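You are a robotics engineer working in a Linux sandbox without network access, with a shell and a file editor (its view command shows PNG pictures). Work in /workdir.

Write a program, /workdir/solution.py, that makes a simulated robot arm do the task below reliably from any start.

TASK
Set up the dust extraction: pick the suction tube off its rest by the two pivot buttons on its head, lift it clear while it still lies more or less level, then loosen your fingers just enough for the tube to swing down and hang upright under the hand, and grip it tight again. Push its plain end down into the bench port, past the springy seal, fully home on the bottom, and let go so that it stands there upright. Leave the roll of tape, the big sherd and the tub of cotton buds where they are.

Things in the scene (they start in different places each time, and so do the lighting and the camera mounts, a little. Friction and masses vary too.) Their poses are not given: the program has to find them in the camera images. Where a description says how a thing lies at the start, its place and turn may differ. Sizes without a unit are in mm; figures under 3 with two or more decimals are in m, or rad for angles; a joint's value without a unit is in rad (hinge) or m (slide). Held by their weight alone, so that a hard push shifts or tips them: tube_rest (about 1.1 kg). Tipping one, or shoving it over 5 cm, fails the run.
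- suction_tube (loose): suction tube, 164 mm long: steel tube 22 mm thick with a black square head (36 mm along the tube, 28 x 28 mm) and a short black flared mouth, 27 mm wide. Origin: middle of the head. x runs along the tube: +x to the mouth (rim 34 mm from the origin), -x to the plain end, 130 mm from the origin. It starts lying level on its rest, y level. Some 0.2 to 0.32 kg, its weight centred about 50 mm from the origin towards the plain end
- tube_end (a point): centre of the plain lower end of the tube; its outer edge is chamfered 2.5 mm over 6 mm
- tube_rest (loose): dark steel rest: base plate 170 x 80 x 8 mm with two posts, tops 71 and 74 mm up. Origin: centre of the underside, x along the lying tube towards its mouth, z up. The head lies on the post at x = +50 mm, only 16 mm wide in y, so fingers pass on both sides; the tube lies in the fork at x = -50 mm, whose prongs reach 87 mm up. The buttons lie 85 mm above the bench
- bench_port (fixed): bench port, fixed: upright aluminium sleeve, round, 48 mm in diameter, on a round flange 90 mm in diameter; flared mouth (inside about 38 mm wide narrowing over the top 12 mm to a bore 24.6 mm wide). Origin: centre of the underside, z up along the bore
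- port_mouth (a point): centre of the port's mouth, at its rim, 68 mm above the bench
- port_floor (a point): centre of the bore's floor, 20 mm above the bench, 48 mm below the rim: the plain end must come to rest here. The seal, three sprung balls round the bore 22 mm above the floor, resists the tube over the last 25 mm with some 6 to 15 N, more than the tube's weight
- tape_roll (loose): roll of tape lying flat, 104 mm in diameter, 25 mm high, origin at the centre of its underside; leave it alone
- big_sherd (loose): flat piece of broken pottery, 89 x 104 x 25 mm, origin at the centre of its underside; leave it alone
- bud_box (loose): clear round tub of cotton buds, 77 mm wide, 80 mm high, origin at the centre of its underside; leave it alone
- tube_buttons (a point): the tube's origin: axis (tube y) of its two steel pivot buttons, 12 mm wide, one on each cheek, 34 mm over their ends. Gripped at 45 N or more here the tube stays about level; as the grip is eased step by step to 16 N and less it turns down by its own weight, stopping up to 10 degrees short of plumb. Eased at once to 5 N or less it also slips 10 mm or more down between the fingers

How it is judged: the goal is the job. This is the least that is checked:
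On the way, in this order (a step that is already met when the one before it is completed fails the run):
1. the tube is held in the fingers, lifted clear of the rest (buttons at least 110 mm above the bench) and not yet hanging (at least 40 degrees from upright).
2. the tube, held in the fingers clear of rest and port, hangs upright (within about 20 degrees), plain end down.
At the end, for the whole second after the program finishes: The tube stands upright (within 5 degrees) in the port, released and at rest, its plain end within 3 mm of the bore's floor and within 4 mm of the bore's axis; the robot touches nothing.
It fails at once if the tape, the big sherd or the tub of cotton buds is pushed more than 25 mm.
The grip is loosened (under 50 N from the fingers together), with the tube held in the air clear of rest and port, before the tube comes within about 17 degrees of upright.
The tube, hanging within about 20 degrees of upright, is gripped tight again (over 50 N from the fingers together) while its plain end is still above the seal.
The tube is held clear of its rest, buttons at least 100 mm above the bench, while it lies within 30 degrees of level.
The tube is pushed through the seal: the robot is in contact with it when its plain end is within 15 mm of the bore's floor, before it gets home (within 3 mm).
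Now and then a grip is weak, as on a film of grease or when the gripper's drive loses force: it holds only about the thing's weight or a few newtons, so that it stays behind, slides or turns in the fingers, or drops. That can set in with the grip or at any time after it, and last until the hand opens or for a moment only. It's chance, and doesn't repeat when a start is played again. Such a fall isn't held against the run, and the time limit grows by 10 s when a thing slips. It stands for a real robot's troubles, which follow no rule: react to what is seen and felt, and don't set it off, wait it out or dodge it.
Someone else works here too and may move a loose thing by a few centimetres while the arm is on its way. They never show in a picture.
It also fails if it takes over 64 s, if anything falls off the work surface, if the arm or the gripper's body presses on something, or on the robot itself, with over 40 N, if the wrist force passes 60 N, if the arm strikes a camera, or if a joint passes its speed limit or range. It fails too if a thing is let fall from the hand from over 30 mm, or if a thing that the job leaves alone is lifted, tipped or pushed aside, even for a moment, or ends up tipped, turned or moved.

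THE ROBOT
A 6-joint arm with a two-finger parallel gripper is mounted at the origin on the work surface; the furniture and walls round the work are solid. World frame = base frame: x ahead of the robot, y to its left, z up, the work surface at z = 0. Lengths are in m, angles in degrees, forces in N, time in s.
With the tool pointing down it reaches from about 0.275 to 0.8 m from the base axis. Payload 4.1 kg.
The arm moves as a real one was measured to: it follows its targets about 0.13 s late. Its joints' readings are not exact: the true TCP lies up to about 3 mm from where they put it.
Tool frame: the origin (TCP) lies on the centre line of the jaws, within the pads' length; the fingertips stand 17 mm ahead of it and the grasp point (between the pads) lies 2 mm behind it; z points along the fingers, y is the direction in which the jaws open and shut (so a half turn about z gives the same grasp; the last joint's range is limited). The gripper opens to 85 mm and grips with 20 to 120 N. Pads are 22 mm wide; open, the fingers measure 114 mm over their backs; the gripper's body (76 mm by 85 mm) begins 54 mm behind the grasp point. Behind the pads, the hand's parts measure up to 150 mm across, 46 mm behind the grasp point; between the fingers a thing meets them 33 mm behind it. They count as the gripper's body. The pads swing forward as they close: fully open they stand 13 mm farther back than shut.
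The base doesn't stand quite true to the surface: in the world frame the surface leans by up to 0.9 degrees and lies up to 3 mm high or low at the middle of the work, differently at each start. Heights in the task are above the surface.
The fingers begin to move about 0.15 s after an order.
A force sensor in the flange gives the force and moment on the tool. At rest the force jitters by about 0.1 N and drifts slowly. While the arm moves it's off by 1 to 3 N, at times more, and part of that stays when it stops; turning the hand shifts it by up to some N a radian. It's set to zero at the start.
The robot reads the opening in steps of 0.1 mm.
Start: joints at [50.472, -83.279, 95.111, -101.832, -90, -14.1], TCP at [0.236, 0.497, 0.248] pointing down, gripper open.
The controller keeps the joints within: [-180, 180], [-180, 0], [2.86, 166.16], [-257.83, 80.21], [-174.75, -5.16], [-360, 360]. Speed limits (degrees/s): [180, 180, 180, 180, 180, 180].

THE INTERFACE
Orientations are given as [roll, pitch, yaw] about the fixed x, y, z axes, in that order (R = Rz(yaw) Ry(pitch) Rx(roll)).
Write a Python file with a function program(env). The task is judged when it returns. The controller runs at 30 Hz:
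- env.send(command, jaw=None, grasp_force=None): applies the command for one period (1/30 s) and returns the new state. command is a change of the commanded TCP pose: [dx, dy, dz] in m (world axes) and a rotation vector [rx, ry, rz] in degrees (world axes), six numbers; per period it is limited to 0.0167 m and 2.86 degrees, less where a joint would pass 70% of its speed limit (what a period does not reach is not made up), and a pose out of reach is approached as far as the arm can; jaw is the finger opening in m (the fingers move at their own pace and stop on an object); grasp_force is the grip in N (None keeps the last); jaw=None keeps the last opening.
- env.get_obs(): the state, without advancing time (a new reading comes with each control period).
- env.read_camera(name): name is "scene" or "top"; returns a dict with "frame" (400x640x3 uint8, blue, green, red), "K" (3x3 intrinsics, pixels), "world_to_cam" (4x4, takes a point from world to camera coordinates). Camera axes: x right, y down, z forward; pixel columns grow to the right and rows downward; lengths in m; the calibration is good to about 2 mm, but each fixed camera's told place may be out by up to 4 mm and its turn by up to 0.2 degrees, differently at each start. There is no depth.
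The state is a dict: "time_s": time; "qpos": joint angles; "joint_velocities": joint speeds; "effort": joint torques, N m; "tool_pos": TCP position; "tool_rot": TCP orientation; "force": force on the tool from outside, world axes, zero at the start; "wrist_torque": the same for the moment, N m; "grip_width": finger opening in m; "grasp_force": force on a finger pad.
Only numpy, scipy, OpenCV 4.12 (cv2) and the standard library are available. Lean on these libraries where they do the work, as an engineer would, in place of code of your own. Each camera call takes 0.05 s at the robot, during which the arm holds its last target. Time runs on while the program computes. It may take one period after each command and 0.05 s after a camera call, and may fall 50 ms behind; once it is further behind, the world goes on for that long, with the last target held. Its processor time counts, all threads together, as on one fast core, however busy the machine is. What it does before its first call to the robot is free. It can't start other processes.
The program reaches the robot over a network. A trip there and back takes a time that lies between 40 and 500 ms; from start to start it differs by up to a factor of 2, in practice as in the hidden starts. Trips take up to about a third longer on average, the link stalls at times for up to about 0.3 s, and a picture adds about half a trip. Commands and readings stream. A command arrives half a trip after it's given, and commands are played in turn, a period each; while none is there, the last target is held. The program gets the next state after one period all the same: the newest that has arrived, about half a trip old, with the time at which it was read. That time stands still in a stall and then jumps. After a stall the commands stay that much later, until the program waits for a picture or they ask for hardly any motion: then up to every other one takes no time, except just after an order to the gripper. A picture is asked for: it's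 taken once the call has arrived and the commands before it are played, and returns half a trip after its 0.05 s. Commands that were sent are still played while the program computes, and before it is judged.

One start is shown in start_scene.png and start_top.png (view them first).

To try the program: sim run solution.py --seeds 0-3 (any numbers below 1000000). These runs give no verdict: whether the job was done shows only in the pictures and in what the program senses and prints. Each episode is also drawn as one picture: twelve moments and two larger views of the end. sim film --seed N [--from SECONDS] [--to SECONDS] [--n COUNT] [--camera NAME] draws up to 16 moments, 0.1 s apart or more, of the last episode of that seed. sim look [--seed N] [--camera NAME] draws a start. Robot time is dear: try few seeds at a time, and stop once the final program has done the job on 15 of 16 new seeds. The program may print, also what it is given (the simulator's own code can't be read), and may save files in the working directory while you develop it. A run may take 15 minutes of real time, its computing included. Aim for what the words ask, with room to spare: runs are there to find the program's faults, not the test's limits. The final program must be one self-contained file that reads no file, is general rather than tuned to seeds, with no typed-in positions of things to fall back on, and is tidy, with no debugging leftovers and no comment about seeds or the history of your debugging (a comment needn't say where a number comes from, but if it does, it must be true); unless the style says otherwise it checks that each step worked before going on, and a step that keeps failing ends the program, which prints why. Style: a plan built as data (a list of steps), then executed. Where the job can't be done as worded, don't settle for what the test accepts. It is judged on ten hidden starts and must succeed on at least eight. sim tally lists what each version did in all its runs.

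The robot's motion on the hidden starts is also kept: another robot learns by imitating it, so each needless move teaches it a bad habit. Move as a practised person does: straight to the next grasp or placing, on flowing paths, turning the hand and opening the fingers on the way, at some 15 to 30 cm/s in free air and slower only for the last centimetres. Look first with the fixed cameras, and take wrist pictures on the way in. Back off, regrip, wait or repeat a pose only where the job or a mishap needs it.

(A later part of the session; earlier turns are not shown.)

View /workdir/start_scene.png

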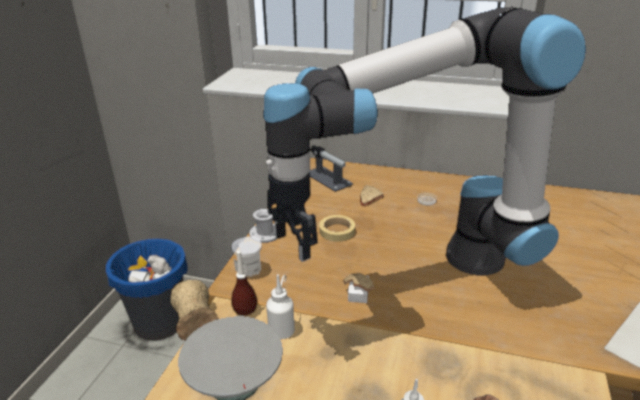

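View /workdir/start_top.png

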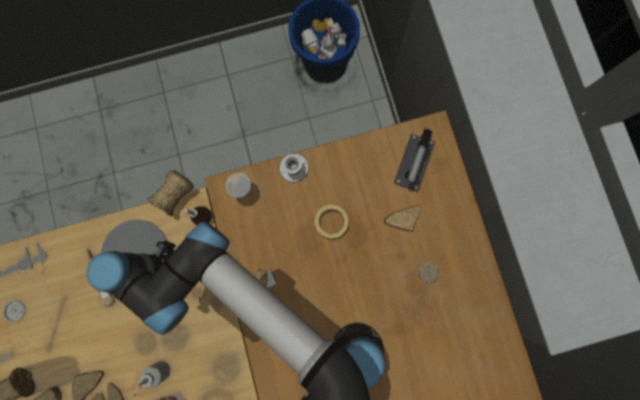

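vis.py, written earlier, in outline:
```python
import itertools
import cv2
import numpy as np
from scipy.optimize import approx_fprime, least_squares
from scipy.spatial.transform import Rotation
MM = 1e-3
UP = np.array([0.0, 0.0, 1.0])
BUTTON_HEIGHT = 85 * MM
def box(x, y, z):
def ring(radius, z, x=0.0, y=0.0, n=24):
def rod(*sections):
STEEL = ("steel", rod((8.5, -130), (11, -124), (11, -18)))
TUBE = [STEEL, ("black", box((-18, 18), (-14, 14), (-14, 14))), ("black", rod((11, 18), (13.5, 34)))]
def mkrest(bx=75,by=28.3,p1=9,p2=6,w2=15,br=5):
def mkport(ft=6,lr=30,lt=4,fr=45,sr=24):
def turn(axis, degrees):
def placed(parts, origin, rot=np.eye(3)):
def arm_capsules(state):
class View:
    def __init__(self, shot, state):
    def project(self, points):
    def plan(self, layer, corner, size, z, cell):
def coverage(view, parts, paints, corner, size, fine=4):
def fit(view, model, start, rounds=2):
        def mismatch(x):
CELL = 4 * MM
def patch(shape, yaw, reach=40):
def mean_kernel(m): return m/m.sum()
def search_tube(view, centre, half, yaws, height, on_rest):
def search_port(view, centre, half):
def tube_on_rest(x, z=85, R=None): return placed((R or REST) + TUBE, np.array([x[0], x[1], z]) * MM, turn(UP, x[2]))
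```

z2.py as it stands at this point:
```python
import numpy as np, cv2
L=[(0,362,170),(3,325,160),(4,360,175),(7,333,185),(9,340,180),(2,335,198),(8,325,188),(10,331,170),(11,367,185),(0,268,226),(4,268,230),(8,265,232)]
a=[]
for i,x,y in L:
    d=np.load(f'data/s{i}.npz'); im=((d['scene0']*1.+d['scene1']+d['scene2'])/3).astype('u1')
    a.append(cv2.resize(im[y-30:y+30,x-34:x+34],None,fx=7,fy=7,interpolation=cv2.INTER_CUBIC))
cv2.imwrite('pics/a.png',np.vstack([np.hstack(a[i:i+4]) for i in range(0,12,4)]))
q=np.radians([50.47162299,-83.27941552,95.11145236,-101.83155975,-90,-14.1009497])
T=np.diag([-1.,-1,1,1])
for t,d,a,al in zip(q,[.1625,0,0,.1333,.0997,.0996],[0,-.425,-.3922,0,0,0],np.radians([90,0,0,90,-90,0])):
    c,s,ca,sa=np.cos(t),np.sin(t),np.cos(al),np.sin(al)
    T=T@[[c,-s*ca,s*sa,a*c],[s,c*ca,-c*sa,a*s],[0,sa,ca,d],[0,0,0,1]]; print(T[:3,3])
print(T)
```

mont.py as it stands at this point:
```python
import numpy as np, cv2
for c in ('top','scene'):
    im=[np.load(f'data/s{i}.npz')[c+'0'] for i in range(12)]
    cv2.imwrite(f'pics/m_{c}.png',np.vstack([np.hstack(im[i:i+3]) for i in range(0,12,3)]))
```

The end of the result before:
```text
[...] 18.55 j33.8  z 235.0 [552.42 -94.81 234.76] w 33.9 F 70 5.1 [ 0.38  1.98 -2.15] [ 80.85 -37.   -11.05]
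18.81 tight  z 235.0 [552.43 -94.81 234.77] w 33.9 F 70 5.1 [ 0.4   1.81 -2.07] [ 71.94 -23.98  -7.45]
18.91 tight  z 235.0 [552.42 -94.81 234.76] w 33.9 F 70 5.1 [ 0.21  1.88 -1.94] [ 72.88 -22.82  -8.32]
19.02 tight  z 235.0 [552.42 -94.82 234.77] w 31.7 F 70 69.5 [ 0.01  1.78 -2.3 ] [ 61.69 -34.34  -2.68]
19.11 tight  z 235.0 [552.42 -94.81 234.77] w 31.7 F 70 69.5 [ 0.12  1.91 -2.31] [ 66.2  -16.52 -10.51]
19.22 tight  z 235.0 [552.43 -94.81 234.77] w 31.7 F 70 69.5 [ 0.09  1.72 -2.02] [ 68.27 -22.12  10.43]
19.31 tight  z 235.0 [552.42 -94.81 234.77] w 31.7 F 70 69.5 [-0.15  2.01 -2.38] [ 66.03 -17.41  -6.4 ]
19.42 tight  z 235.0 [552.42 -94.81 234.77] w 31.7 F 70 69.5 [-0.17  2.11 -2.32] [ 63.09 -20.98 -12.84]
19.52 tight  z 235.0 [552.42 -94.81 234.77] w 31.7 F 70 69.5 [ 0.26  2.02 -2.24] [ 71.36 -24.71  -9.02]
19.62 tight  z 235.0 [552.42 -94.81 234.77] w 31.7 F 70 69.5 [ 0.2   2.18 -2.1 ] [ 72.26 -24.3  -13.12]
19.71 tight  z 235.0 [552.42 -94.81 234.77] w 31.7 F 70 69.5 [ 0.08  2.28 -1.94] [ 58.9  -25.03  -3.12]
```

```bash
cd /workdir; cat > shots.py <<'E'
import pickle,glob,sys,numpy as np,cv2
from vis import *
ims=[]
for n in sys.argv[1:]:
  L,S=pickle.load(open(sorted(glob.glob('data/e_*'))[-int(n)],'rb'))
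  for tag,c,sh,st in S[1:]:
    if tag.startswith('F'): continue
    v=View(sh,st); u=v.project(st['tool_pos']-[0,0,.07]).astype(int)+60
    im=cv2.copyMakeBorder(sh['frame'],60,60,60,60,0)[u[1]-55:u[1]+55,u[0]-40:u[0]+55]
    im=cv2.resize(im,None,fx=4,fy=4,interpolation=cv2.INTER_CUBIC); cv2.putText(im,f"{tag} {st['grasp_force']:.0f}",(5,20),0,.7,(0,255,255),2); ims.append(im)
while len(ims)%5: ims.append(ims[0]*0)
cv2.imwrite('pics/a.png',np.vstack([np.hstack(ims[i:i+5]) for i in range(0,len(ims),5)]))
E
python3 shots.py 1 2
```

View /workdir/pics/a.png

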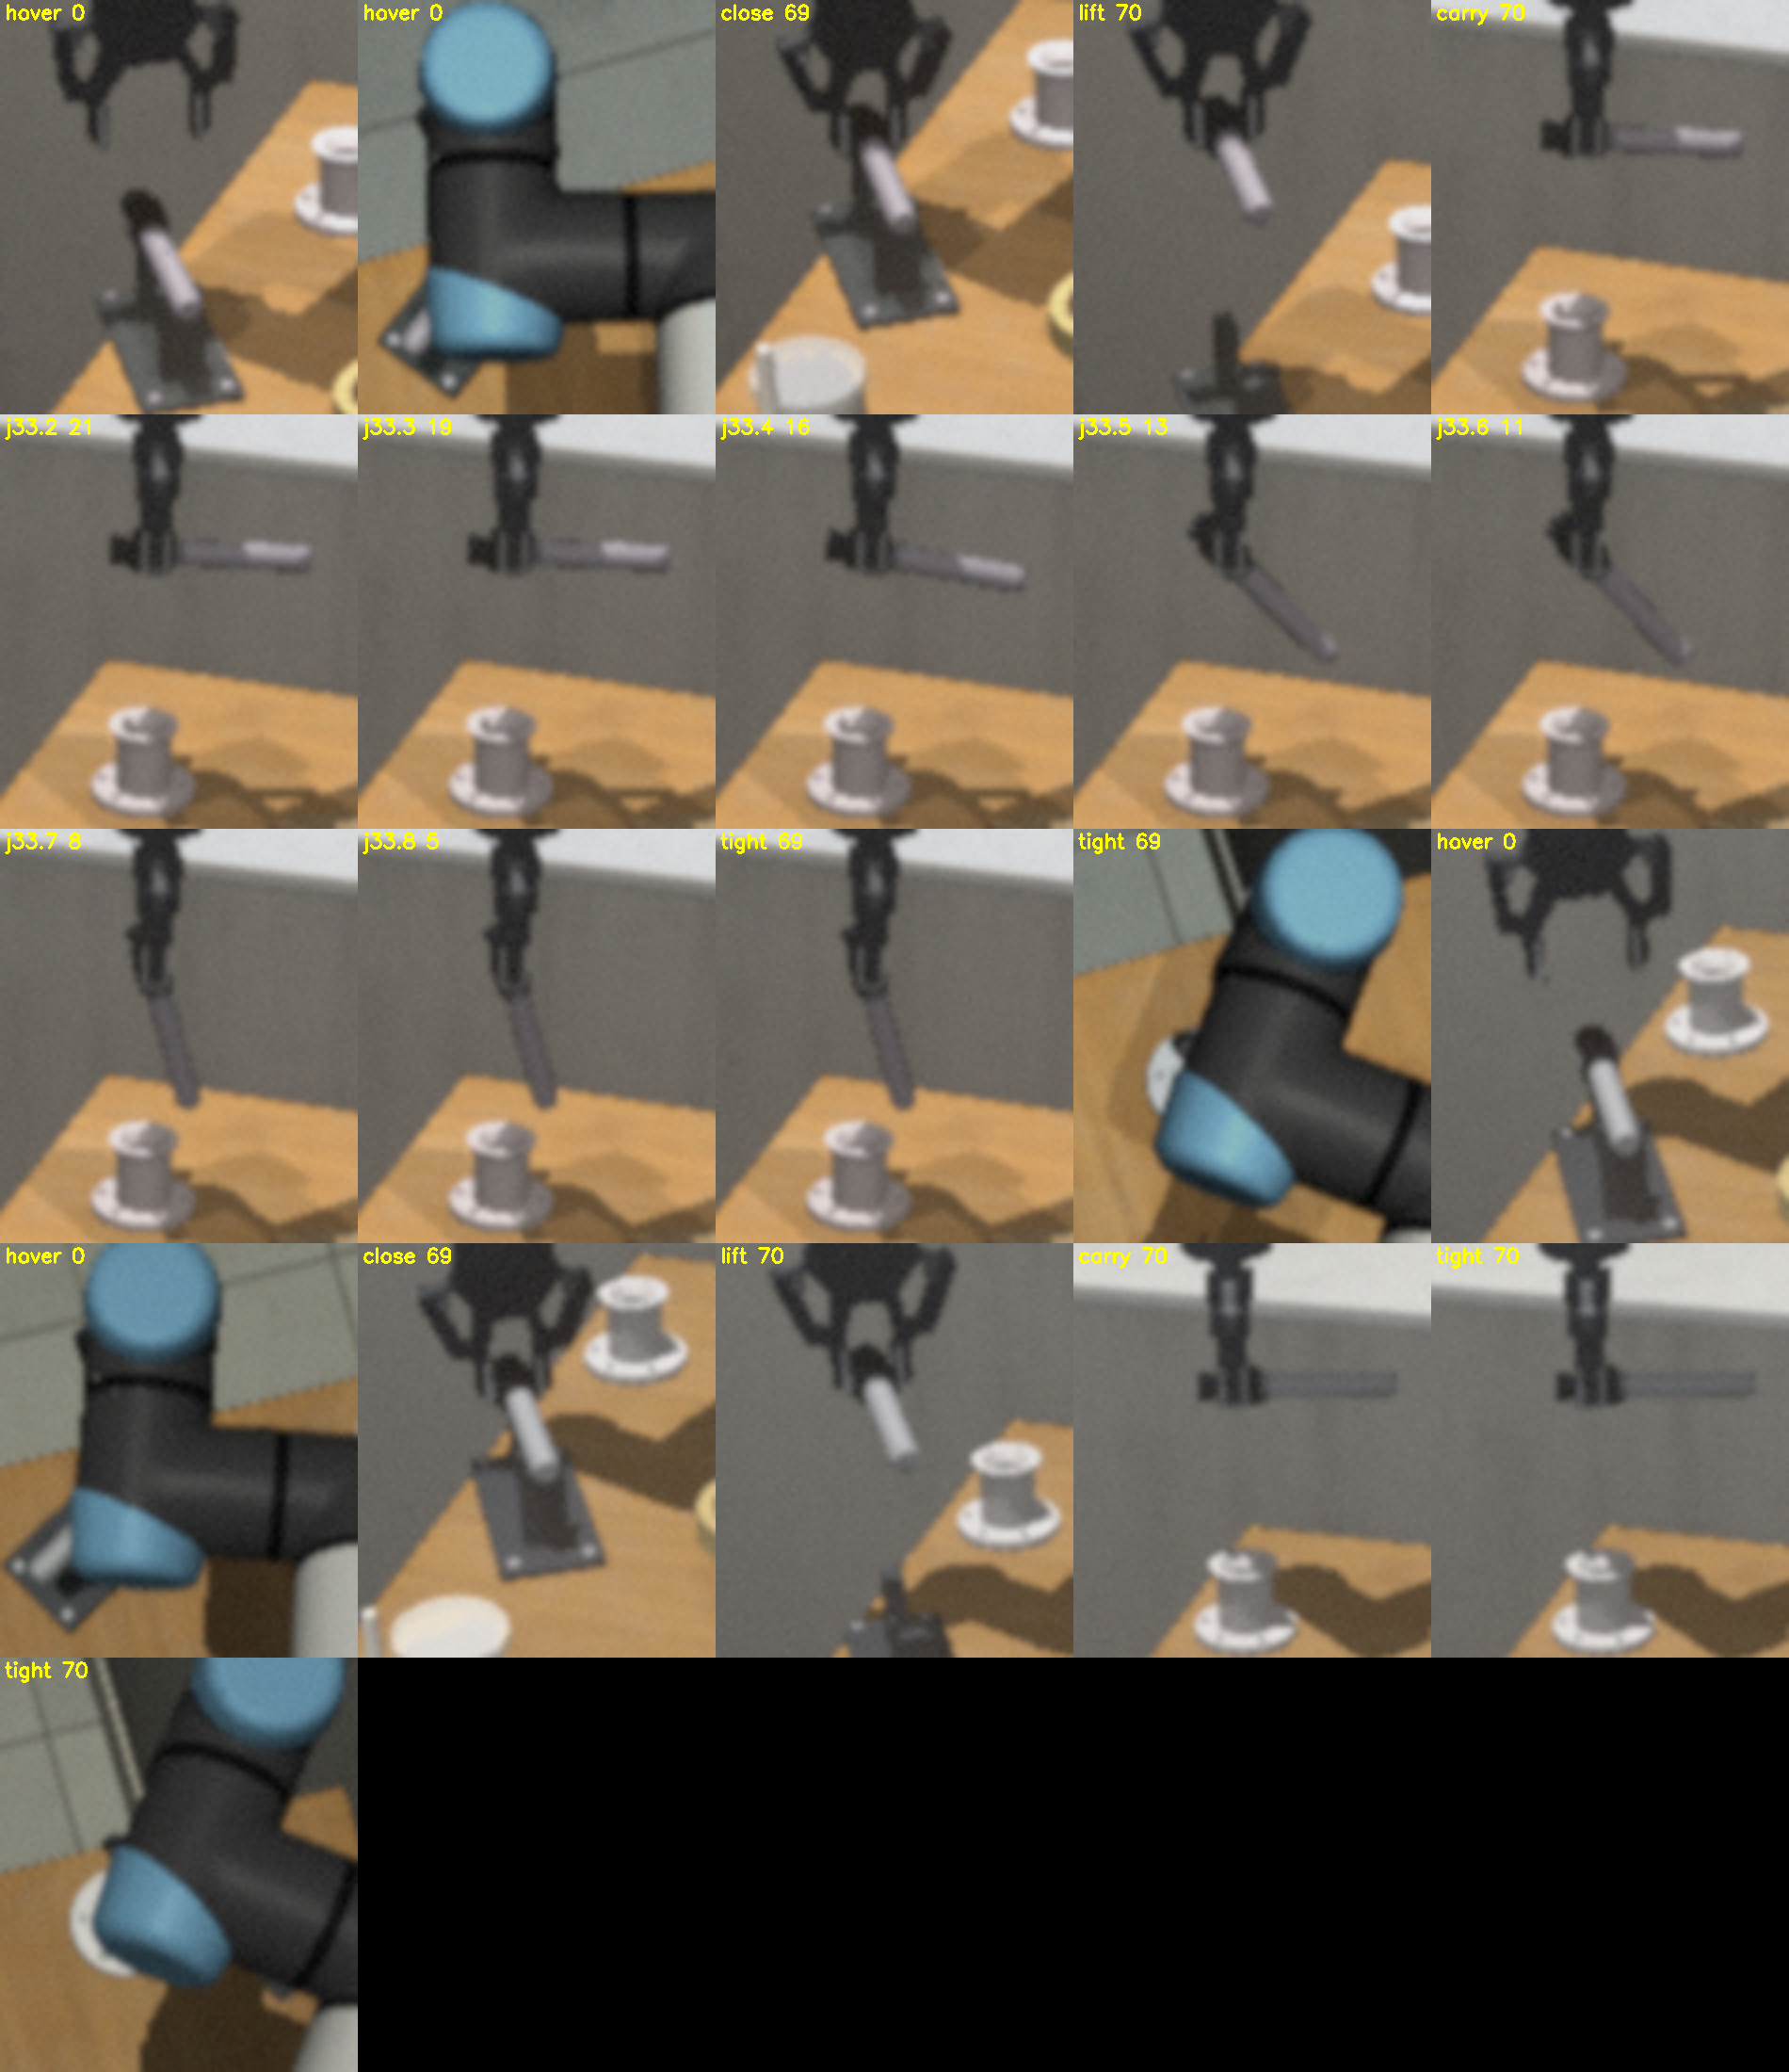

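```bash
cd /workdir; cat > solution.py <<'E'
"""Set up the dust extraction: take the suction tube off its rest, let it swing upright
between the fingers, and push it home in the bench port.

Things are found by drawing a model of them into a camera picture and fitting its pose.
The job is the list PLAN at the end of the file; program() executes it.
"""
import itertools
from collections import deque, namedtuple

import cv2
import numpy as np
from scipy.interpolate import BPoly
from scipy.optimize import approx_fprime, least_squares
from scipy.spatial.transform import Rotation

cv2.setNumThreads(1)

MM = 1e-3
RATE = 30
X, Y, UP = np.eye(3)

REACH = (0.275, 0.8)
REST_HEIGHT = 85 * MM       # of the buttons, with the tube on its rest
BENCH_HEIGHT = 14 * MM      # of the buttons, with the tube lying on the bench
TUBE_LENGTH = 130 * MM      # from the buttons to the plain end
BUTTON_SPAN = 34 * MM
PORT_RIM, PORT_FLOOR = 68 * MM, 20 * MM

GRASP_DEPTH = 6 * MM        # buttons ahead of the TCP, so that the mouth swings clear of the palm
HOVER = 65 * MM
SWING_HEIGHT = PORT_RIM + 25 * MM + TUBE_LENGTH + GRASP_DEPTH
JAW_OPEN = 62 * MM
CARRY_FORCE, PUSH_FORCE = 70.0, 40.0
PAD_STIFFNESS = 27.0 / MM   # pad force lost per metre that the jaws open
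FLANGE_BEHIND = 0.156       # from the TCP to the force sensor
HOME_FORCE = 24.0           # clearly more than the seal can resist with


class Mishap(Exception):
    """A step did not work; the message says why."""


def turn(axis, degrees):
    return Rotation.from_rotvec(np.radians(degrees) * axis).as_matrix()


def hand_down(yaw):
    return turn(UP, yaw) @ turn(X, 180)


def yaw_of(direction):
    return np.degrees(np.arctan2(direction[1], direction[0]))


def half_turn_wrap(degrees):
    return (degrees + 90) % 180 - 90


def tool_pose(state):
    return np.array(state["tool_pos"]), Rotation.from_euler("xyz", state["tool_rot"], degrees=True).as_matrix()


# ---------------------------------------------------------------- models
# A model is a list of convex parts (paint, corner points), drawn in order. Sizes are in mm.

def box(x, y, z):
    return np.array(list(itertools.product(x, y, z))) * MM


def disc(radius, *heights, x=0.0, y=0.0, corners=24):
    a = np.linspace(0, 2 * np.pi, corners, endpoint=False)
    return np.vstack([np.c_[x + radius * np.cos(a), y + radius * np.sin(a), np.full(corners, z)]
                      for z in heights]) * MM


def rod(*sections, z=0.0):
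    """A round part along x, from its (radius, x) sections."""
    return np.vstack([disc(radius, x, y=z, corners=12)[:, [2, 0, 1]] for radius, x in sections])


def placed(parts, origin, rot=np.eye(3)):
    return [(paint, points @ rot.T + origin) for paint, points in parts]


STEEL = [("steel", rod((8.5, -130), (11, -124), (11, -18)))]
SHADING = [("upper", rod((3.5, -126), (3.5, -18), z=7)), ("lower", rod((3.5, -126), (3.5, -18), z=-7))]
HEAD = [("black", box((-18, 18), (-14, 14), (-14, 14))), ("black", rod((11, 18), (13.5, 34)))]
REST = [("plate", box((-135, 35), (-40, 40), (-85, -77))),
        *[("bolt", disc(5, -76, x=x, y=y, corners=8)) for x in (-125, 25) for y in (-28, 28)],
        ("post", box((-9, 9), (-8, 8), (-77, -14))), ("post", box((-106, -94), (-15, 15), (-77, 2)))]
PORT = [("edge", disc(45, 0, 6)), ("flange", disc(45, 6)), ("sleeve", disc(24, 6, 64)),
        ("edge", disc(30, 64, 68)), ("lip", disc(30, 68)), ("funnel", disc(19, 68))]


def finger_tips(width):
    """The two finger tips in the tool frame; they stand farther back the wider they open."""
    half, tip = width / MM / 2, 17 - 13 * (width / (85 * MM)) ** 2.5
    return [("black", box((-11, 11), (side * half, side * (half + 10)), (tip - 40, tip))) for side in (-1, 1)]


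def tube_in_hand(pivot, tilt, hand):
    """Pose of the tube held at `pivot` (tool frame) by a hand, `tilt` degrees off the fingers' line."""
    tcp, rot = hand
    return tcp + rot @ pivot, rot @ turn(Y, 90 + tilt) @ turn(X, 180)


def arm_capsules(state):
    """Capsules (end, end, radius) round the arm and the hand, all but the finger tips."""
    frame, frames = np.diag([-1.0, -1, 1, 1]), []
    for q, d, a, twist in zip(state["qpos"], (0.1625, 0, 0, 0.1333, 0.0997, 0.0996),
                              (0, -0.425, -0.3922, 0, 0, 0), (90, 0, 0, 90, -90, 0)):
        link = np.eye(4)
        link[:3, :3], link[:3, 3] = turn(UP, q) @ turn(X, twist), turn(UP, q) @ [a, 0, d]
        frame = frame @ link
        frames.append(frame)
    shoulder, elbow, wrist1, wrist2, wrist3, _ = (f[:3, 3] for f in frames)
    side, down = frames[0][:3, 2], frames[3][:3, 2]
    tcp, rot = tool_pose(state)
    knuckle = state["grip_width"] / 2 + 0.008
    return [(np.zeros(3), shoulder, 0.085), (shoulder, shoulder + 0.15 * side, 0.075),
            (shoulder + 0.138 * side, elbow + 0.138 * side, 0.07), (elbow + 0.15 * side, elbow, 0.075),
            (elbow, wrist1, 0.055), (wrist1 - 0.02 * side, wrist2, 0.056),
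            (wrist2 - 0.025 * down, wrist3, 0.056), (wrist3 - 0.025 * rot[:, 2], tcp - 0.09 * rot[:, 2], 0.052),
            *[(tcp + rot @ [0, s * 0.045, -0.085], tcp + rot @ [0, s * knuckle, -0.04], 0.026) for s in (-1, 1)]]


# ---------------------------------------------------------------- vision

Fit = namedtuple("Fit", "x match shown shade")
CELL = 4 * MM


class View:
    """A picture with its calibration, and a mask of the pixels that the arm leaves clear."""

    def __init__(self, shot, state, shift=(0.0, 0.0)):
        self.image = shot["frame"].astype(np.float32)
        self.hand, self.width = tool_pose(state), state["grip_width"]
        K, T = np.asarray(shot["K"]), np.asarray(shot["world_to_cam"])
        self.P, self.axes = K @ T[:3], T[:3, :3]
        self.eye = -self.axes.T @ T[:3, 3]
        self.shift(shift)
        self.clear = np.ones(self.image.shape[:2], np.uint8)
        for *ends, radius in arm_capsules(state):
            outline = disc(radius / MM, 0) @ self.axes
            self.hide([("arm", np.vstack([end + outline for end in ends]))], margin=0)
        blue, green, red = cv2.split(cv2.GaussianBlur(self.image, (0, 0), 0.6))
        self.wood = np.clip(((red - blue) / (red + blue + 25) - 0.12) / 0.14, 0, 1)
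        self.light = np.log((blue + green + red) / 3 + 15)

    def shift(self, pixels):
        self.P[:2] += np.outer(pixels, self.P[2])

    def project(self, points):
        h = points @ self.P[:, :3].T + self.P[:, 3]
        return h[..., :2] / h[..., 2:]

    def hide(self, parts, margin=2):
        for _, points in parts:
            hull = cv2.convexHull(self.project(points).round().astype(np.int32))
            cv2.fillConvexPoly(self.clear, hull, 0)
            cv2.polylines(self.clear, [hull], True, 0, 2 * margin + 1)

    def plan(self, layer, grid, z):
        """An image layer resampled on a grid (x and y of its cells) in the level plane at height z."""
        x, y = grid
        H = self.P @ [[CELL, 0, x[0, 0]], [0, CELL, y[0, 0]], [0, 0, z], [0, 0, 1]]
        return cv2.warpPerspective(layer.astype(np.float32), H, x.shape[::-1],
                                   flags=cv2.INTER_LINEAR | cv2.WARP_INVERSE_MAP)

    def coverage(self, parts, paints, corner, size, fine=4):
        """How much of each pixel in a window each paint covers, blurred as the lens does."""
        labels = np.zeros((size[1] * fine, size[0] * fine), np.uint8)
        for paint, points in parts:
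            uv = ((self.project(points) - corner + 0.5) * fine - 0.5) * 16
            cv2.fillConvexPoly(labels, cv2.convexHull(uv.round().astype(np.int32)), paints.index(paint) + 1, shift=4)
        layers = [cv2.resize(cv2.compare(labels, k + 1, cv2.CMP_EQ), size, interpolation=cv2.INTER_AREA)
                  for k in range(len(paints))]
        return cv2.GaussianBlur(np.dstack(layers).astype(np.float32) / 255, (0, 0), 1.0).reshape(*size[::-1], -1)

    def fit(self, model, start, spread=np.inf, before=None, rounds=2):
        """Fit the parameters (mm, degrees) of model(x) to the picture, near `start` if `spread` is given.

        The paints' colours are free. What lies behind the model is filled in from around it, with the
        help of an earlier picture if there is one. `match` is the share of the contrast explained.
        """
        x = np.array(start, float)
        for _ in range(rounds):
            parts = model(x)
            paints = list(dict.fromkeys(paint for paint, _ in parts))
            uv = self.project(np.vstack([points for _, points in parts]))
            lo = np.maximum(uv.min(0).astype(int) - 9, 0)
            hi = np.minimum(uv.max(0).astype(int) + 10, self.clear.shape[::-1])
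            if (hi - lo).min() < 10:
                return Fit(x, 0.0, 0.0, {})
            size, window = tuple((hi - lo).tolist()), np.s_[lo[1]:hi[1], lo[0]:hi[0]]
            image, clear = self.image[window], self.clear[window] > 0
            body = self.coverage(parts, paints, lo, size).sum(2) > 0.5
            if (body & clear).sum() < 20:
                return Fit(x, 0.0, 0.0, {})
            near = cv2.distanceTransform((~body).astype(np.uint8), cv2.DIST_L2, 3) <= 2.5
            known = 0.0 if before is None else before.image[window]
            backdrop, doubt = fill_in(image - known, ~near & clear)
            doubt[cv2.erode(body.astype(np.uint8), np.ones((3, 3), np.uint8)) > 0] = 0
            used = near & clear
            seen, behind = image[used], (backdrop + known)[used]
            weight = 1 / np.hypot(1, doubt[used] / 10)[:, None]

            def paint_in(x):
                cover = self.coverage(model(x), paints, lo, size)[used]
                own = (seen - behind * (1 - cover.sum(1, keepdims=True))) * weight
                cover = cover * weight
                colours = np.linalg.solve(cover.T @ cover + 1e-3 * np.eye(len(paints)), cover.T @ own)
                return colours, (own - cover @ colours).ravel()

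            def residual(step, base=x):
                return np.r_[paint_in(base + step)[1], 8 * (base + step - start) / spread]

            x = x + least_squares(residual, np.zeros(len(x)), lambda step: approx_fprime(step, residual, 0.6),
                                  loss="soft_l1", f_scale=8.0, max_nfev=6, ftol=2e-3).x
        colours, left = paint_in(x)
        return Fit(x, 1 - (left ** 2).sum() / (((seen - behind) * weight) ** 2).sum(),
                   (body & clear).sum() / body.sum(), dict(zip(paints, colours.mean(1))))


def fill_in(image, valid):
    """The image continued smoothly from its valid pixels, and how much those disagree."""
    def smooth(a):
        return cv2.GaussianBlur(a, (0, 0), 1.8) + 1e-3 * cv2.GaussianBlur(a, (0, 0), 6)

    valid = valid.astype(np.float32)
    total = smooth(valid)[..., None] + 1e-9
    mean, square = (smooth(a * valid[..., None]) / total for a in (image, image ** 2))
    return mean, np.sqrt(np.maximum(square - mean ** 2, 0).mean(2))


def make_grid(centre, half):
    steps = np.arange(-round(half / CELL), round(half / CELL) + 1) * CELL
    return np.meshgrid(centre[0] + steps, centre[1] + steps)


def within_reach(grid):
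    return (np.hypot(*grid) > REACH[0]) & (np.hypot(*grid) < REACH[1]) & (grid[0] > 0)


def mean_over(layer, region, minus=None):
    """At each cell, the layer's mean over a region round it, less its mean over another."""
    kernel = region / region.sum() - (0 if minus is None else minus / minus.sum())
    return cv2.filter2D(layer, -1, kernel.astype(np.float32))


def peaks(score, grid, count=3):
    """The best few well separated cells of a score map, as (row, column) indices."""
    for _ in range(count):
        at = np.unravel_index(score.argmax(), score.shape)
        yield at
        score = np.where(np.hypot(grid[0] - grid[0][at], grid[1] - grid[1][at]) > 20 * MM, score, -np.inf)


def port_model(x):
    return placed(PORT, np.r_[x * MM, 0])


def find_port(view):
    """From above, the port is a grey disc on wood with a light lip round a dark bore."""
    grid = make_grid((REACH[1] / 2, 0), REACH[1] * 0.6)
    r = np.hypot(*make_grid((0, 0), 64 * MM)) / MM
    grey = view.plan((1 - view.wood) * view.clear, grid, 6 * MM)
    flange = mean_over(grey, (r > 33) & (r < 43), (r > 49) & (r < 61))
    bore = mean_over(view.plan(view.light, grid, PORT_RIM - 4 * MM), (r > 19) & (r < 28), (r > 6) & (r < 15))
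    score = np.clip(flange, 0, 1) * np.clip(bore, 0, 0.3) * mean_over(grey, r < 43) ** 2 * within_reach(grid)
    for at in peaks(score, grid):
        fit = view.fit(port_model, np.array([grid[0][at], grid[1][at]]) / MM)
        if score[at] > 0.1 and fit.match > 0.55:
            return fit
    return None


def lying_model(on_rest):
    parts, z = (REST + STEEL + HEAD, REST_HEIGHT) if on_rest else (STEEL + HEAD, BENCH_HEIGHT)
    return lambda x: placed(parts, np.r_[x[:2] * MM, z], turn(UP, x[2]))


def tube_candidates(view, on_rest, centre, half, yaws):
    """Likely poses of the lying tube: a steel bar with a black head, over a dark plate if on its rest."""
    grid, z = make_grid(centre, half + 0.15), REST_HEIGHT if on_rest else BENCH_HEIGHT
    grey, light = (1 - view.wood) * view.clear, view.light - np.median(view.light[view.wood > 0.9])
    steel = view.plan(grey * np.clip((light + 0.9) / 0.8, 0, 1), grid, z + 3 * MM)
    blackness = grey * np.clip((-0.55 - light) / 0.45, 0, 1)
    black, posts = view.plan(blackness, grid, z), view.plan(blackness, grid, z / 2)
    dark = view.plan(grey * np.clip((-0.1 - light) / 0.35, 0, 1), grid, 6 * MM)
    allowed = (within_reach(grid) & (cv2.blur(view.plan(view.wood, grid, 0), (41, 41)) > 0.1)
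               & (np.maximum(abs(grid[0] - centre[0]), abs(grid[1] - centre[1])) < half))
    scores, cells = [], np.dstack(make_grid((0, 0), 0.152)) / MM
    for yaw in yaws:
        x, y = np.moveaxis(cells @ turn(UP, yaw)[:2, :2], 2, 0)

        def oblong(x0, x1, half_width):
            return (x > x0) & (x < x1) & (abs(y) < half_width)

        score = mean_over(steel, oblong(-126, -22, 7), oblong(-144, 20, 26) & ~oblong(-134, -14, 16))
        score += 0.5 * mean_over(black, oblong(-16, 30, 11))
        if on_rest:
            score += 0.7 * mean_over(dark, oblong(-135, 35, 40), oblong(-150, 50, 55) & ~oblong(-139, 39, 44))
            score += 0.3 * mean_over(posts, oblong(-8, 8, 8) | oblong(-106, -94, 12))
        scores.append(np.where(allowed, score, -np.inf))
    scores = np.array(scores)
    for at in peaks(scores.max(0), grid):
        yield np.array([grid[0][at] / MM, grid[1][at] / MM, yaws[scores[:, at[0], at[1]].argmax()]])


def looks_like_tube(fit):
    return fit.match > 0.75 and fit.shown > 0.6 and fit.shade["steel"] > 1.4 * fit.shade["black"]


def find_tube(view, on_rest, centre=(REACH[1] / 2, 0), half=REACH[1] / 2, yaws=range(0, 360, 12)):
    fits = (view.fit(lying_model(on_rest), start) for start in tube_candidates(view, on_rest, centre, half, yaws))
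    return next(filter(looks_like_tube, fits), None)


def calibrate_on_fingers(view):
    """Shift the view's calibration onto the open fingers; returns the shift in pixels, or None."""
    (tcp, rot), tips = view.hand, finger_tips(view.width)

    def moved(x):
        return tcp + x @ view.axes[:2] * MM

    fit = view.fit(lambda x: placed(tips, moved(x), rot), (0, 0), spread=4.0, rounds=3)
    if fit.match < 0.7 or np.hypot(*fit.x) > 14:
        return None
    pixels = view.project(moved(fit.x)) - view.project(tcp)
    view.shift(pixels)
    return pixels


def find_held_tube(view, pivot, tilts, before=None):
    """Fit the tube between the fingers: x = (pivot's x and z in the tool frame, tilt)."""
    def pose(x):
        return tube_in_hand(np.array([x[0], 0, x[1]]) * MM, x[2], view.hand)

    image = view.image if before is None else view.image - before.image
    probes = np.array([[(x, 0, z) for x in range(-124, -34, 4)] for z in (-19, -7, 0, 7, 19)]) * MM

    def contrast(x):
        origin, rot = pose(x)
        rows = cv2.remap(image, view.project(probes @ rot.T + origin).astype(np.float32), None, cv2.INTER_LINEAR)
        return min(np.abs(np.median(rows[1:4] - flank, axis=1)).mean() for flank in rows[::4])

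    along, ahead = pivot[::2] / MM
    start = max(((along + dx, ahead, tilt) for dx in (-4, 0, 4) for tilt in tilts), key=contrast)
    tips = placed(finger_tips(view.width), *view.hand)
    return view.fit(lambda x: placed(STEEL + SHADING + HEAD, *pose(x)) + tips, start,
                    spread=np.array([3, 3, 30]), before=before), contrast(start)


class Survey:
    """Where things stand, from all sightings, allowing for the cameras' errors and the bench's lean."""

    def __init__(self):
        self.sightings = {}
        self.camera_error = {"top": 1.1, "scene": 1.2}     # pixels

    def add(self, thing, camera, view, point):
        self.sightings[thing, camera] = view, point

    def forget(self, thing):
        self.sightings = {key: seen for key, seen in self.sightings.items() if key[0] != thing}

    def locate(self):
        """Returns each thing's place on the bench, with the bench's height there as z."""
        first = {thing: point[:2] for (thing, _), (_, point) in self.sightings.items()}
        middle = np.mean(list(first.values()), axis=0)
        spread = np.r_[np.repeat(list(self.camera_error.values()), 2), 2.2 * MM, 0.007, 0.007]

        def places(v):
            height, *lean = v[4:7] * spread[4:]
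            spots = np.array(list(first.values())) + v[7:].reshape(-1, 2) * MM
            return {thing: np.r_[xy, height + (xy - middle) @ lean] for thing, xy in zip(first, spots)}

        def residual(v):
            at, offset = places(v), dict(zip(self.camera_error, (v[:4] * spread[:4]).reshape(2, 2)))
            return np.concatenate([v[:7]] + [
                (view.project(at[thing] + point[2] * UP) + offset[camera] - view.project(point)) / 0.35
                for (thing, camera), (view, point) in self.sightings.items()])

        return places(least_squares(residual, np.zeros(7 + 2 * len(first)), method="lm", diff_step=1e-3).x)


# ---------------------------------------------------------------- motion

class Arm:
    """Streams targets to the robot and keeps the commanded pose and the latest readings."""

    def __init__(self, env):
        self.env, self.state = env, env.get_obs()
        self.pos, self.rot = tool_pose(self.state)
        self.recent = deque([self.state], maxlen=6)

    def send(self, pos=None, rot=None, jaw=None, force=None):
        pos, rot = self.pos if pos is None else pos, self.rot if rot is None else rot
        spin = Rotation.from_matrix(rot @ self.rot.T).as_rotvec(degrees=True)
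        self.state = self.env.send([*(pos - self.pos), *spin], jaw=jaw, grasp_force=force)
        self.pos, self.rot = pos, rot
        self.recent.append(self.state)

    def mean(self, key):
        return np.mean([state[key] for state in self.recent], axis=0)

    def move(self, *points, rot=None, speed=0.3, jaw=None, watch=None):
        """Follow the Bezier curve with these control points, easing in and out and turning on the way."""
        curve = BPoly(np.array([self.pos, *points])[:, None], [0, 1])(np.linspace(0, 1, 200))
        length = np.r_[0, np.cumsum(np.linalg.norm(np.diff(curve, axis=0), axis=1) + 1e-9)]
        first = self.rot
        spin = Rotation.from_matrix((first if rot is None else rot) @ first.T).as_rotvec()
        cruise = max(length[-1] / speed, np.degrees(np.linalg.norm(spin)) / 70, 0.2)
        ramp = np.hanning(round(min(cruise, 0.45) * RATE) + 2)[1:-1]
        pace = np.convolve(np.ones(int(np.ceil(cruise * RATE))), ramp)
        for share in np.cumsum(pace) / pace.sum():
            pos = np.array([np.interp(share * length[-1], length, axis) for axis in curve.T])
            self.send(pos, Rotation.from_rotvec(share * spin).as_matrix() @ first, jaw)
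            if watch:
                watch()

    def wait(self, done, timeout, **gripper):
        """Hold still until done() is true; returns whether it became so."""
        for _ in range(round(timeout * RATE)):
            self.send(**gripper)
            if done():
                return True
        return False

    def arrived(self):
        return np.linalg.norm(self.state["tool_pos"] - self.pos) < 1 * MM

    def look(self, camera, shift=(0.0, 0.0)):
        shot = self.env.read_camera(camera)
        self.state = self.env.get_obs()
        return View(shot, self.state, shift)


# ---------------------------------------------------------------- the steps

class Job:
    """The steps of the plan, and what they learn and hand on."""

    def __init__(self, env):
        self.arm, self.survey = Arm(env), Survey()
        self.lookout = self.arm.pos, self.arm.rot
        self.scene_shift = np.zeros(2)
        self.on_rest = self.tube_yaw = self.places = None
        self.pivot = self.tilt = self.level_view = None

    def note_tube(self, camera, view, fit):
        self.survey.add("tube", camera, view, np.r_[fit.x[:2] * MM, self.lying_height()])
        self.places = self.survey.locate()

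    def lying_height(self):
        return REST_HEIGHT if self.on_rest else BENCH_HEIGHT

    def grasp_pose(self):
        yaw = yaw_of(self.arm.rot[:, 0])
        return (self.places["tube"] + (self.lying_height() + GRASP_DEPTH) * UP,
                hand_down(yaw + half_turn_wrap(self.tube_yaw - yaw)))

    def check_held(self):
        if self.arm.state["grip_width"] < BUTTON_SPAN - 5 * MM:
            raise Mishap("the buttons slipped out of the fingers")

    def find_things(self):
        view = self.arm.look("top")
        if ("port", "top") not in self.survey.sightings:
            port = find_port(view)
            if port is None:
                raise Mishap("the port is not to be seen")
            self.survey.add("port", "top", view, np.r_[port.x * MM, PORT_RIM / 2])
        for self.on_rest in (True, False):
            tube = find_tube(view, self.on_rest)
            if tube:
                self.survey.forget("tube")
                self.tube_yaw = tube.x[2]
                return self.note_tube("top", view, tube)
        raise Mishap("the tube is not to be seen")

    def reach_over_tube(self):
        grasp, rot = self.grasp_pose()
        hover = grasp + HOVER * UP
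        self.arm.move(np.r_[0.85 * hover[:2] + 0.15 * self.arm.pos[:2], self.arm.pos[2]], hover, rot=rot, jaw=JAW_OPEN)

    def look_again(self):
        """Sight fingers, port and tube from the side; the tube may have been moved meanwhile."""
        self.arm.wait(self.arm.arrived, 1.0)
        view = self.arm.look("scene", self.scene_shift)
        shift = calibrate_on_fingers(view)
        if shift is not None:
            self.scene_shift = self.scene_shift + shift
            self.survey.camera_error["scene"] = 0.4
        view.hide(placed(finger_tips(view.width), *view.hand))
        expected = np.r_[self.places["tube"][:2] / MM, self.tube_yaw]
        tube = view.fit(lying_model(self.on_rest), expected)
        print("DBG fingers", shift, "tube", tube.x - expected, tube.match, tube.shade)
        if not looks_like_tube(tube):
            tube = find_tube(view, self.on_rest, expected[:2] * MM, 0.08, self.tube_yaw + np.arange(-32, 33, 8))
        if tube is None:
            raise Mishap("the tube is no longer where it was")
        if np.hypot(*(tube.x - expected)[:2]) > 15 or abs(tube.x[2] - self.tube_yaw) > 5:
            print("The tube has been moved; following it.")
            self.survey.forget("tube")
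            self.tube_yaw = tube.x[2]
        view.hide(lying_model(self.on_rest)(tube.x))
        port = view.fit(port_model, self.places["port"][:2] / MM)
        print("DBG port", port.x - self.places["port"][:2] / MM, port.match, port.shown)
        if port.match > 0.65 and port.shown > 0.7:
            self.survey.add("port", "scene", view, np.r_[port.x * MM, PORT_RIM / 2])
        self.note_tube("scene", view, tube)
        print("DBG places", self.places, self.tube_yaw)

    def grasp_buttons(self):
        arm, (grasp, rot) = self.arm, self.grasp_pose()
        free = arm.mean("force")

        def check_free():
            if arm.state["force"][2] - free[2] > 12:
                raise Mishap("the fingers met something on the way down")

        arm.move(grasp + 0.7 * HOVER * UP, grasp + 0.5 * HOVER * UP, grasp, rot=rot, speed=0.13, watch=check_free)
        if not arm.wait(lambda: arm.state["grasp_force"] > 0.85 * CARRY_FORCE, 1.5, jaw=0.0, force=CARRY_FORCE):
            raise Mishap("the fingers got no firm grip")
        if abs(arm.state["grip_width"] + arm.state["grasp_force"] / PAD_STIFFNESS - BUTTON_SPAN) > 2.5 * MM:
            raise Mishap("the fingers missed the buttons")
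        self.pivot = GRASP_DEPTH * UP
        self.tilt = -90 if rot[:, 0] @ turn(UP, self.tube_yaw)[:, 0] > 0 else 90

    def carry_to_port(self):
        """Lift and carry the tube level, turning the plane of its swing towards the scene camera."""
        arm, over_port = self.arm, self.places["port"] + SWING_HEIGHT * UP
        eye = self.survey.sightings["tube", "scene"][0].eye
        yaw = yaw_of(arm.rot[:, 0])
        off = half_turn_wrap(yaw_of(over_port - eye) + 90 - yaw)
        rot = hand_down(yaw + off - np.clip(off, -20, 20))
        above = np.r_[arm.pos[:2], over_port[2]]
        arm.move(above, above, over_port, rot=rot, turn_from=0.06, watch=self.check_held)

    def check_level(self):
        self.arm.wait(self.arm.arrived, 1.0)
        view = self.arm.look("scene", self.scene_shift)
        self.check_held()
        fit, contrast = find_held_tube(view, self.pivot, np.sign(self.tilt) * np.arange(-20, 101, 4))
        print("DBG level", fit, contrast)
        if abs(fit.x[2]) < 55:
            raise Mishap("the tube turned in the fingers before its time")
        self.pivot, self.tilt = np.array([fit.x[0], 0, fit.x[1]]) * MM, fit.x[2]
        self.level_view = view

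    def swing_upright(self):
        """Ease the grip down to a fixed share of the force at which the tube is felt to start turning.

        Friction holds the tube where the sine of its tilt equals that share, whatever it weighs.
        """
        arm, axis = self.arm, self.arm.rot[:, 1]
        force = 42.0
        slack = arm.state["grip_width"] + arm.state["grasp_force"] / PAD_STIFFNESS - 0.3 * MM
        arm.wait(lambda: np.ptp([s["grasp_force"] for s in arm.recent]) < 1 and arm.state["grasp_force"] < 58,
                 1.2, jaw=slack - force / PAD_STIFFNESS)
        slack += (arm.state["grasp_force"] - force) / PAD_STIFFNESS
        force, level, onset = arm.state["grasp_force"], arm.mean("wrist_torque") @ axis, None
        print("DBG slack", slack, force)
        while force > (2.5 if onset is None else 0.17 * onset):
            force *= 0.94
            arm.send(jaw=slack - force / PAD_STIFFNESS)
            self.check_held()
            if onset is None and abs(np.mean([s["wrist_torque"] @ axis for s in arm.recent][-3:]) - level) > 0.022:
                onset = arm.recent[-3]["grasp_force"]
        arm.wait(lambda: False, 0.2)
        print("DBG onset", onset, force)
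        if not arm.wait(lambda: arm.state["grasp_force"] > 0.85 * PUSH_FORCE, 1.5, jaw=0.0, force=PUSH_FORCE):
            raise Mishap("the fingers got no firm grip again")
        self.check_held()

    def check_hanging(self):
        view = self.arm.look("scene", self.scene_shift)
        self.check_held()
        view.hide(placed(STEEL + HEAD, *tube_in_hand(self.pivot, self.tilt, view.hand)))
        view.hide(placed(finger_tips(view.width), *view.hand))
        fit, contrast = find_held_tube(view, self.pivot, np.arange(-60, 61, 3), before=self.level_view)
        print("DBG hang", fit, contrast)
        if abs(fit.x[2]) > 18:
            raise Mishap("the tube does not hang upright")
        self.pivot, self.tilt = np.array([fit.x[0], 0, fit.x[1]]) * MM, fit.x[2]

    def tube_end(self, hand):
        origin, rot = tube_in_hand(self.pivot, self.tilt, hand)
        return origin - TUBE_LENGTH * rot[:, 0]

    def aim_at_port(self):
        """Lean the hand by the tube's remaining tilt and bring the plain end over the port's mouth."""
        rot = hand_down(yaw_of(self.arm.rot[:, 0])) @ turn(Y, -self.tilt)
        end = self.places["port"] + (PORT_RIM + 10 * MM) * UP
        self.arm.move(end - self.tube_end((np.zeros(3), rot)), rot=rot, speed=0.08, watch=self.check_held)

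    def push_home(self):
        """Push down, giving way sideways. The target leads the arm only a little, which bounds the force."""
        arm, floor = self.arm, self.places["port"][2] + PORT_FLOOR
        lever = self.tube_end((FLANGE_BEHIND * arm.rot[:, 2], arm.rot))
        speed = 0.0
        for tick in range(12 * RATE):
            tcp = np.array(arm.state["tool_pos"])
            to_go = self.tube_end((tcp, arm.rot))[2] - floor
            if tick == 0 or to_go > PORT_RIM - PORT_FLOOR + 2 * MM:
                free_force, free_torque = arm.mean("force"), arm.mean("wrist_torque")
            push = np.mean([s["force"][2] for s in arm.recent][-2:]) - free_force[2]
            torque = arm.state["wrist_torque"] - free_torque - np.cross(lever, push * UP)
            side = np.cross(torque, UP) / lever[2]
            self.check_held()
            if push > HOME_FORCE:
                print("DBG home", to_go, push, side, self.tube_end((tcp, arm.rot)) - self.places["port"])
                if to_go < 10 * MM:
                    return
                raise Mishap("the tube jammed short of the port's floor")
            if to_go < -20 * MM:
                raise Mishap("the tube met no floor")
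            lead = np.interp(to_go / MM, (5, 14, 28, 36, 52, 58), (2, 9, 9, 4.5, 4.5, 8)) * MM + max(push, 0) / 12e3
            room = max(lead - (tcp[2] - arm.pos[2]), 0)
            speed = min(speed + 0.005, lead * 4, room * RATE, 0.04 / (1 + np.hypot(*side[:2])))
            give = np.clip(2.5 * MM * (side - np.clip(side, -0.4, 0.4)), -0.012, 0.012)
            arm.send(arm.pos + (give - speed * UP) / RATE)
        raise Mishap("the tube did not get home in time")

    def let_go(self):
        arm = self.arm
        arm.send(np.array([*arm.pos[:2], arm.state["tool_pos"][2]]))
        if not arm.wait(lambda: arm.state["grip_width"] > BUTTON_SPAN + 6 * MM, 1.5, jaw=JAW_OPEN):
            raise Mishap("the fingers did not open")
        arm.move(arm.pos + 80 * MM * UP, speed=0.2)

    def check_standing(self):
        self.arm.look("scene", self.scene_shift)


Step = namedtuple("Step", "name action")

PLAN = [
    Step("find the tube and the port", Job.find_things),
    Step("reach over the tube", Job.reach_over_tube),
    Step("look again from the side", Job.look_again),
    Step("grasp the buttons", Job.grasp_buttons),
    Step("carry the tube to the port", Job.carry_to_port),
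    Step("check that it lies level", Job.check_level),
    Step("let it swing upright", Job.swing_upright),
    Step("check that it hangs", Job.check_hanging),
    Step("aim at the port", Job.aim_at_port),
    Step("push it home", Job.push_home),
    Step("let go", Job.let_go),
    Step("check that it stands", Job.check_standing),
]


def program(env):
    job = Job(env)
    for step in PLAN:
        try:
            step.action(job)
        except Mishap as why:
            print(f"Could not {step.name}: {why}.")
            return
E
python3 - <<'E'
s=open('/workdir/solution.py').read()
s=s.replace("speed=0.3, jaw=None, watch=None):","speed=0.3, turn_from=0.0, jaw=None, watch=None):")
s=s.replace("""        cruise = max(length[-1] / speed, np.degrees(np.linalg.norm(spin)) / 70, 0.2)""","""        straight = turn_from / length[-1]
        cruise = max(length[-1] / speed, np.degrees(np.linalg.norm(spin)) / (1 - straight) / 80, 0.2)""")
s=s.replace("""            self.send(pos, Rotation.from_rotvec(share * spin).as_matrix() @ first, jaw)""","""            turned = np.interp(share, (straight, 1), (0, 1))
            self.send(pos, Rotation.from_rotvec(turned * spin).as_matrix() @ first, jaw)""")
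open('/workdir/solution.py','w').write(s)
E
cat > wrap.py <<'E'

import pickle as _pk, time as _tm, sys as _sys
np.set_printoptions(precision=4,suppress=True,legacy='1.25',linewidth=200)
_program=program
class _Env:
    def __init__(s,e): s.e=e; s.L=[]; s.S=[]; s.cmd=None; s.jaw=None
    def tag(s):
        f=_sys._getframe(); t='?'
        while f:
            if f.f_code.co_qualname.startswith('Job.') and '<' not in f.f_code.co_qualname: t=f.f_code.co_name
            f=f.f_back
        return t
    def get_obs(s):
        o=s.e.get_obs()
        if s.cmd is None: s.cmd=np.array(o['tool_pos'])
        return o
    def send(s,c,jaw=None,grasp_force=None):
        o=s.e.send(c,jaw=jaw,grasp_force=grasp_force); s.cmd=s.cmd+c[:3]
        if jaw is not None: s.jaw=jaw
        s.L.append(dict(o,tag=s.tag(),cmd=s.cmd,F=(s.jaw or 0)*1e3)); return o
    def read_camera(s,c):
        r=s.e.read_camera(c); s.S.append((s.tag(),c,r,s.e.get_obs())); return r
def program(env):
    e=_Env(env)
    try: _program(e)
    finally:
        n=_tm.time_ns(); print('LOG',n); _pk.dump((e.L,e.S),open(f'/workdir/data/e_{n}.pkl','wb'))
E
cat > show.py <<'E'
import pickle,glob,sys,numpy as np
np.set_printoptions(precision=1,suppress=True,linewidth=200)
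L,S=pickle.load(open(glob.glob(f'data/e_*{sys.argv[1]}.pkl')[0],'rb'))
for l in L[::int(sys.argv[2])]:
    if len(sys.argv)>3 and not any(l['tag'].startswith(t) for t in sys.argv[3:]): continue
    print(f"{l['time_s']:.2f} {l['tag'][:6]:6} {l['cmd']*1e3} {l['tool_pos']*1e3} w {l['grip_width']*1e3:.1f} j {l['F'] or 0:.2f} {l['grasp_force']:.1f}",l['force'],(l['wrist_torque']*1e3).round().astype(int))
E
cat > t3.py <<'E'
from solution import *
import pickle,glob,time
np.set_printoptions(precision=2,suppress=True,legacy='1.25',linewidth=200)
st=dict(qpos=[50.472,-83.279,95.111,-101.832,-90,-14.1],tool_pos=np.array([.236,.497,.248]),tool_rot=[180,0,64.57],grip_width=.085)
for i in range(12):
    d=np.load(f'data/s{i}.npz'); t=time.time()
    v=View(dict(frame=d['top0'],K=d['topK'],world_to_cam=d['topT']),st)
    p=find_port(v); f=find_tube(v,True); print(p.x,p.match,f.x,f.match,time.time()-t)
for fn in sorted(glob.glob('data/e_*'))[:2]:
    L,S=pickle.load(open(fn,'rb')); sh=0*np.ones(2)
    for tag,c,shot,s in S:
        if c!='scene' or tag[0]=='F': continue
        v=View(shot,s,sh); t=time.time()
        if tag=='hover': sh=calibrate_on_fingers(v); print(sh)
        if tag=='carry': f=find_held_tube(v,UP*.007,np.arange(-100,20,4)); print(f); lv=v; x=f[0].x
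        if tag[0]=='j' or tag=='tight':
            pv=np.array([x[0],0,x[1]])*MM
            v.hide(placed(STEEL + HEAD, *tube_in_hand(pv, x[2], v.hand)));v.hide(placed(finger_tips(v.width), *v.hand))
            print(tag,find_held_tube(v,pv,np.arange(-60,61,3),lv),time.time()-t)
E
OMP_NUM_THREADS=1 python3 t3.py
```

```text
[534.28 217.26] 0.7288898727971036 [ 506.81 -163.57   52.96] 0.9391425964896127 0.41753149032592773
[ 615.   -113.73] 0.8686249771812184 [582.92  96.6  315.4 ] 0.9316507831218999 0.40590810775756836
[444.37 -49.04] 0.9202537800591888 [555.06  22.81 296.2 ] 0.949095204053166 0.40345335006713867
[488.   119.98] 0.9478209696168488 [ 655.97 -208.95   17.9 ] 0.9388076205260842 0.41058993339538574
[549.04 196.04] 0.93128109344701 [ 529.84 -247.22  323.98] 0.9421389742443864 0.40050745010375977
[552.65 -95.21] 0.9349357375083521 [592.75 130.75 321.22] 0.9480429946699437 0.40282630920410156
[ 602.33 -153.93] 0.8934556046360816 [587.64 130.23 348.43] 0.9491126441757519 0.38210034370422363
[543.33 208.4 ] 0.9321316842422369 [ 562.1  -191.17  306.22] 0.964799965919513 0.4118645191192627
[ 544.43 -101.66] 0.9525256046954752 [571.19 240.34  26.48] 0.957701351212619 0.4314706325531006
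[529.8  165.06] 0.8028894754897139 [ 541.91 -194.11   -3.99] 0.9525736926801711 0.438068151473999
[ 570.78 -187.53] 0.8153288447063376 [601.89  99.33 327.94] 0.951574455719595 0.4462583065032959
[ 404.47 -155.43] 0.9134389624790857 [529.56  39.91 315.09] 0.9009489174486698 0.4530503749847412
[ 1.46 -1.13]
(Fit(x=array([ -9.55,  11.74, -87.46]), match=0.9355145639192832, shown=0.8423153692614771, shade={'steel': 104.79227233991064, 'upper': 95.58046415630379, 'lower': 88.67308343845883, 'black': 59.191207707331195}), 10.8567705)
tight (Fit(x=array([-14.41,  12.89,  25.38]), match=0.33769764185381057, shown=0.42147117296222664, shade={'steel': 107.90465390625793, 'upper': 107.5858911057901, 'lower': 107.74411922981722, 'black': 108.17511448619986}), 0.8063151) 0.03502678871154785
[-0.99 -1.87]
(Fit(x=array([ -1.55,   9.46, -85.67]), match=0.7699268716586114, shown=0.8380952380952381, shade={'steel': 106.69653883538327, 'upper': 140.1268688407438, 'lower': 81.21300374440433, 'black': 53.54053352985105}), 21.181206)
j33.2 (Fit(x=array([ -7.82,   7.65, -50.84]), match=0.33827268148091494, shown=0.38235294117647056, shade={'steel': 103.20743519320126, 'upper': 103.73666780349662, 'lower': 102.19768918075191, 'black': -5.217575731267645}), 1.0115018) 0.041144609451293945
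j33.3 (Fit(x=array([-14.8 , -23.54,  18.17]), match=0.21547012898872853, shown=0.3736951983298539, shade={'steel': 101.12704711074525, 'upper': 101.96882661533122, 'lower': 101.08262703710677, 'black': 98.99316383609933}), 0.85894096) 0.04931187629699707
j33.4 (Fit(x=array([  1.38,   8.9 , -61.99]), match=0.7601620972155727, shown=0.3460764587525151, shade={'steel': 104.60408827314814, 'upper': 104.86227581158852, 'lower': 102.60532342380448, 'black': 107.8979959915746}), 1.0262587) 0.048206329345703125
j33.5 (Fit(x=array([  3.05,   8.98, -43.26]), match=0.760873340634583, shown=0.4094650205761317, shade={'steel': 97.8507993627561, 'upper': 97.04853672578236, 'lower': 75.02928676673669, 'black': 91.76675012128435}), 11.979275) 0.037247419357299805
j33.6 (Fit(x=array([ -2.47,  10.2 , -39.97]), match=0.7965363364481433, shown=0.430406852248394, shade={'steel': 96.67357129690332, 'upper': 94.74026111620213, 'lower': 79.66095374642566, 'black': 75.69168460990868}), 10.183051) 0.03772687911987305
j33.7 (Fit(x=array([  0.62,  10.87, -16.25]), match=0.9815912465968147, shown=0.4805491990846682, shade={'steel': 96.41943501294713, 'upper': 82.89622132410163, 'lower': 79.71055765144988, 'black': 63.98439307786966}), 13.160374) 0.03838229179382324
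j33.8 (Fit(x=array([ -0.16,  10.46, -15.48]), match=0.9805452849574628, shown=0.48267898383371827, shade={'steel': 95.79548868037051, 'upper': 82.89956198903444, 'lower': 80.09927979537085, 'black': 19.405949414643747}), 13.096137) 0.04011368751525879
tight (Fit(x=array([  0.66,  11.45, -16.02]), match=0.980427523202183, shown=0.4819004524886878, shade={'steel': 95.65056584293539, 'upper': 82.75312466735762, 'lower': 80.90574834878602, 'black': 47.06461202349478}), 12.686198) 0.03734850883483887
```

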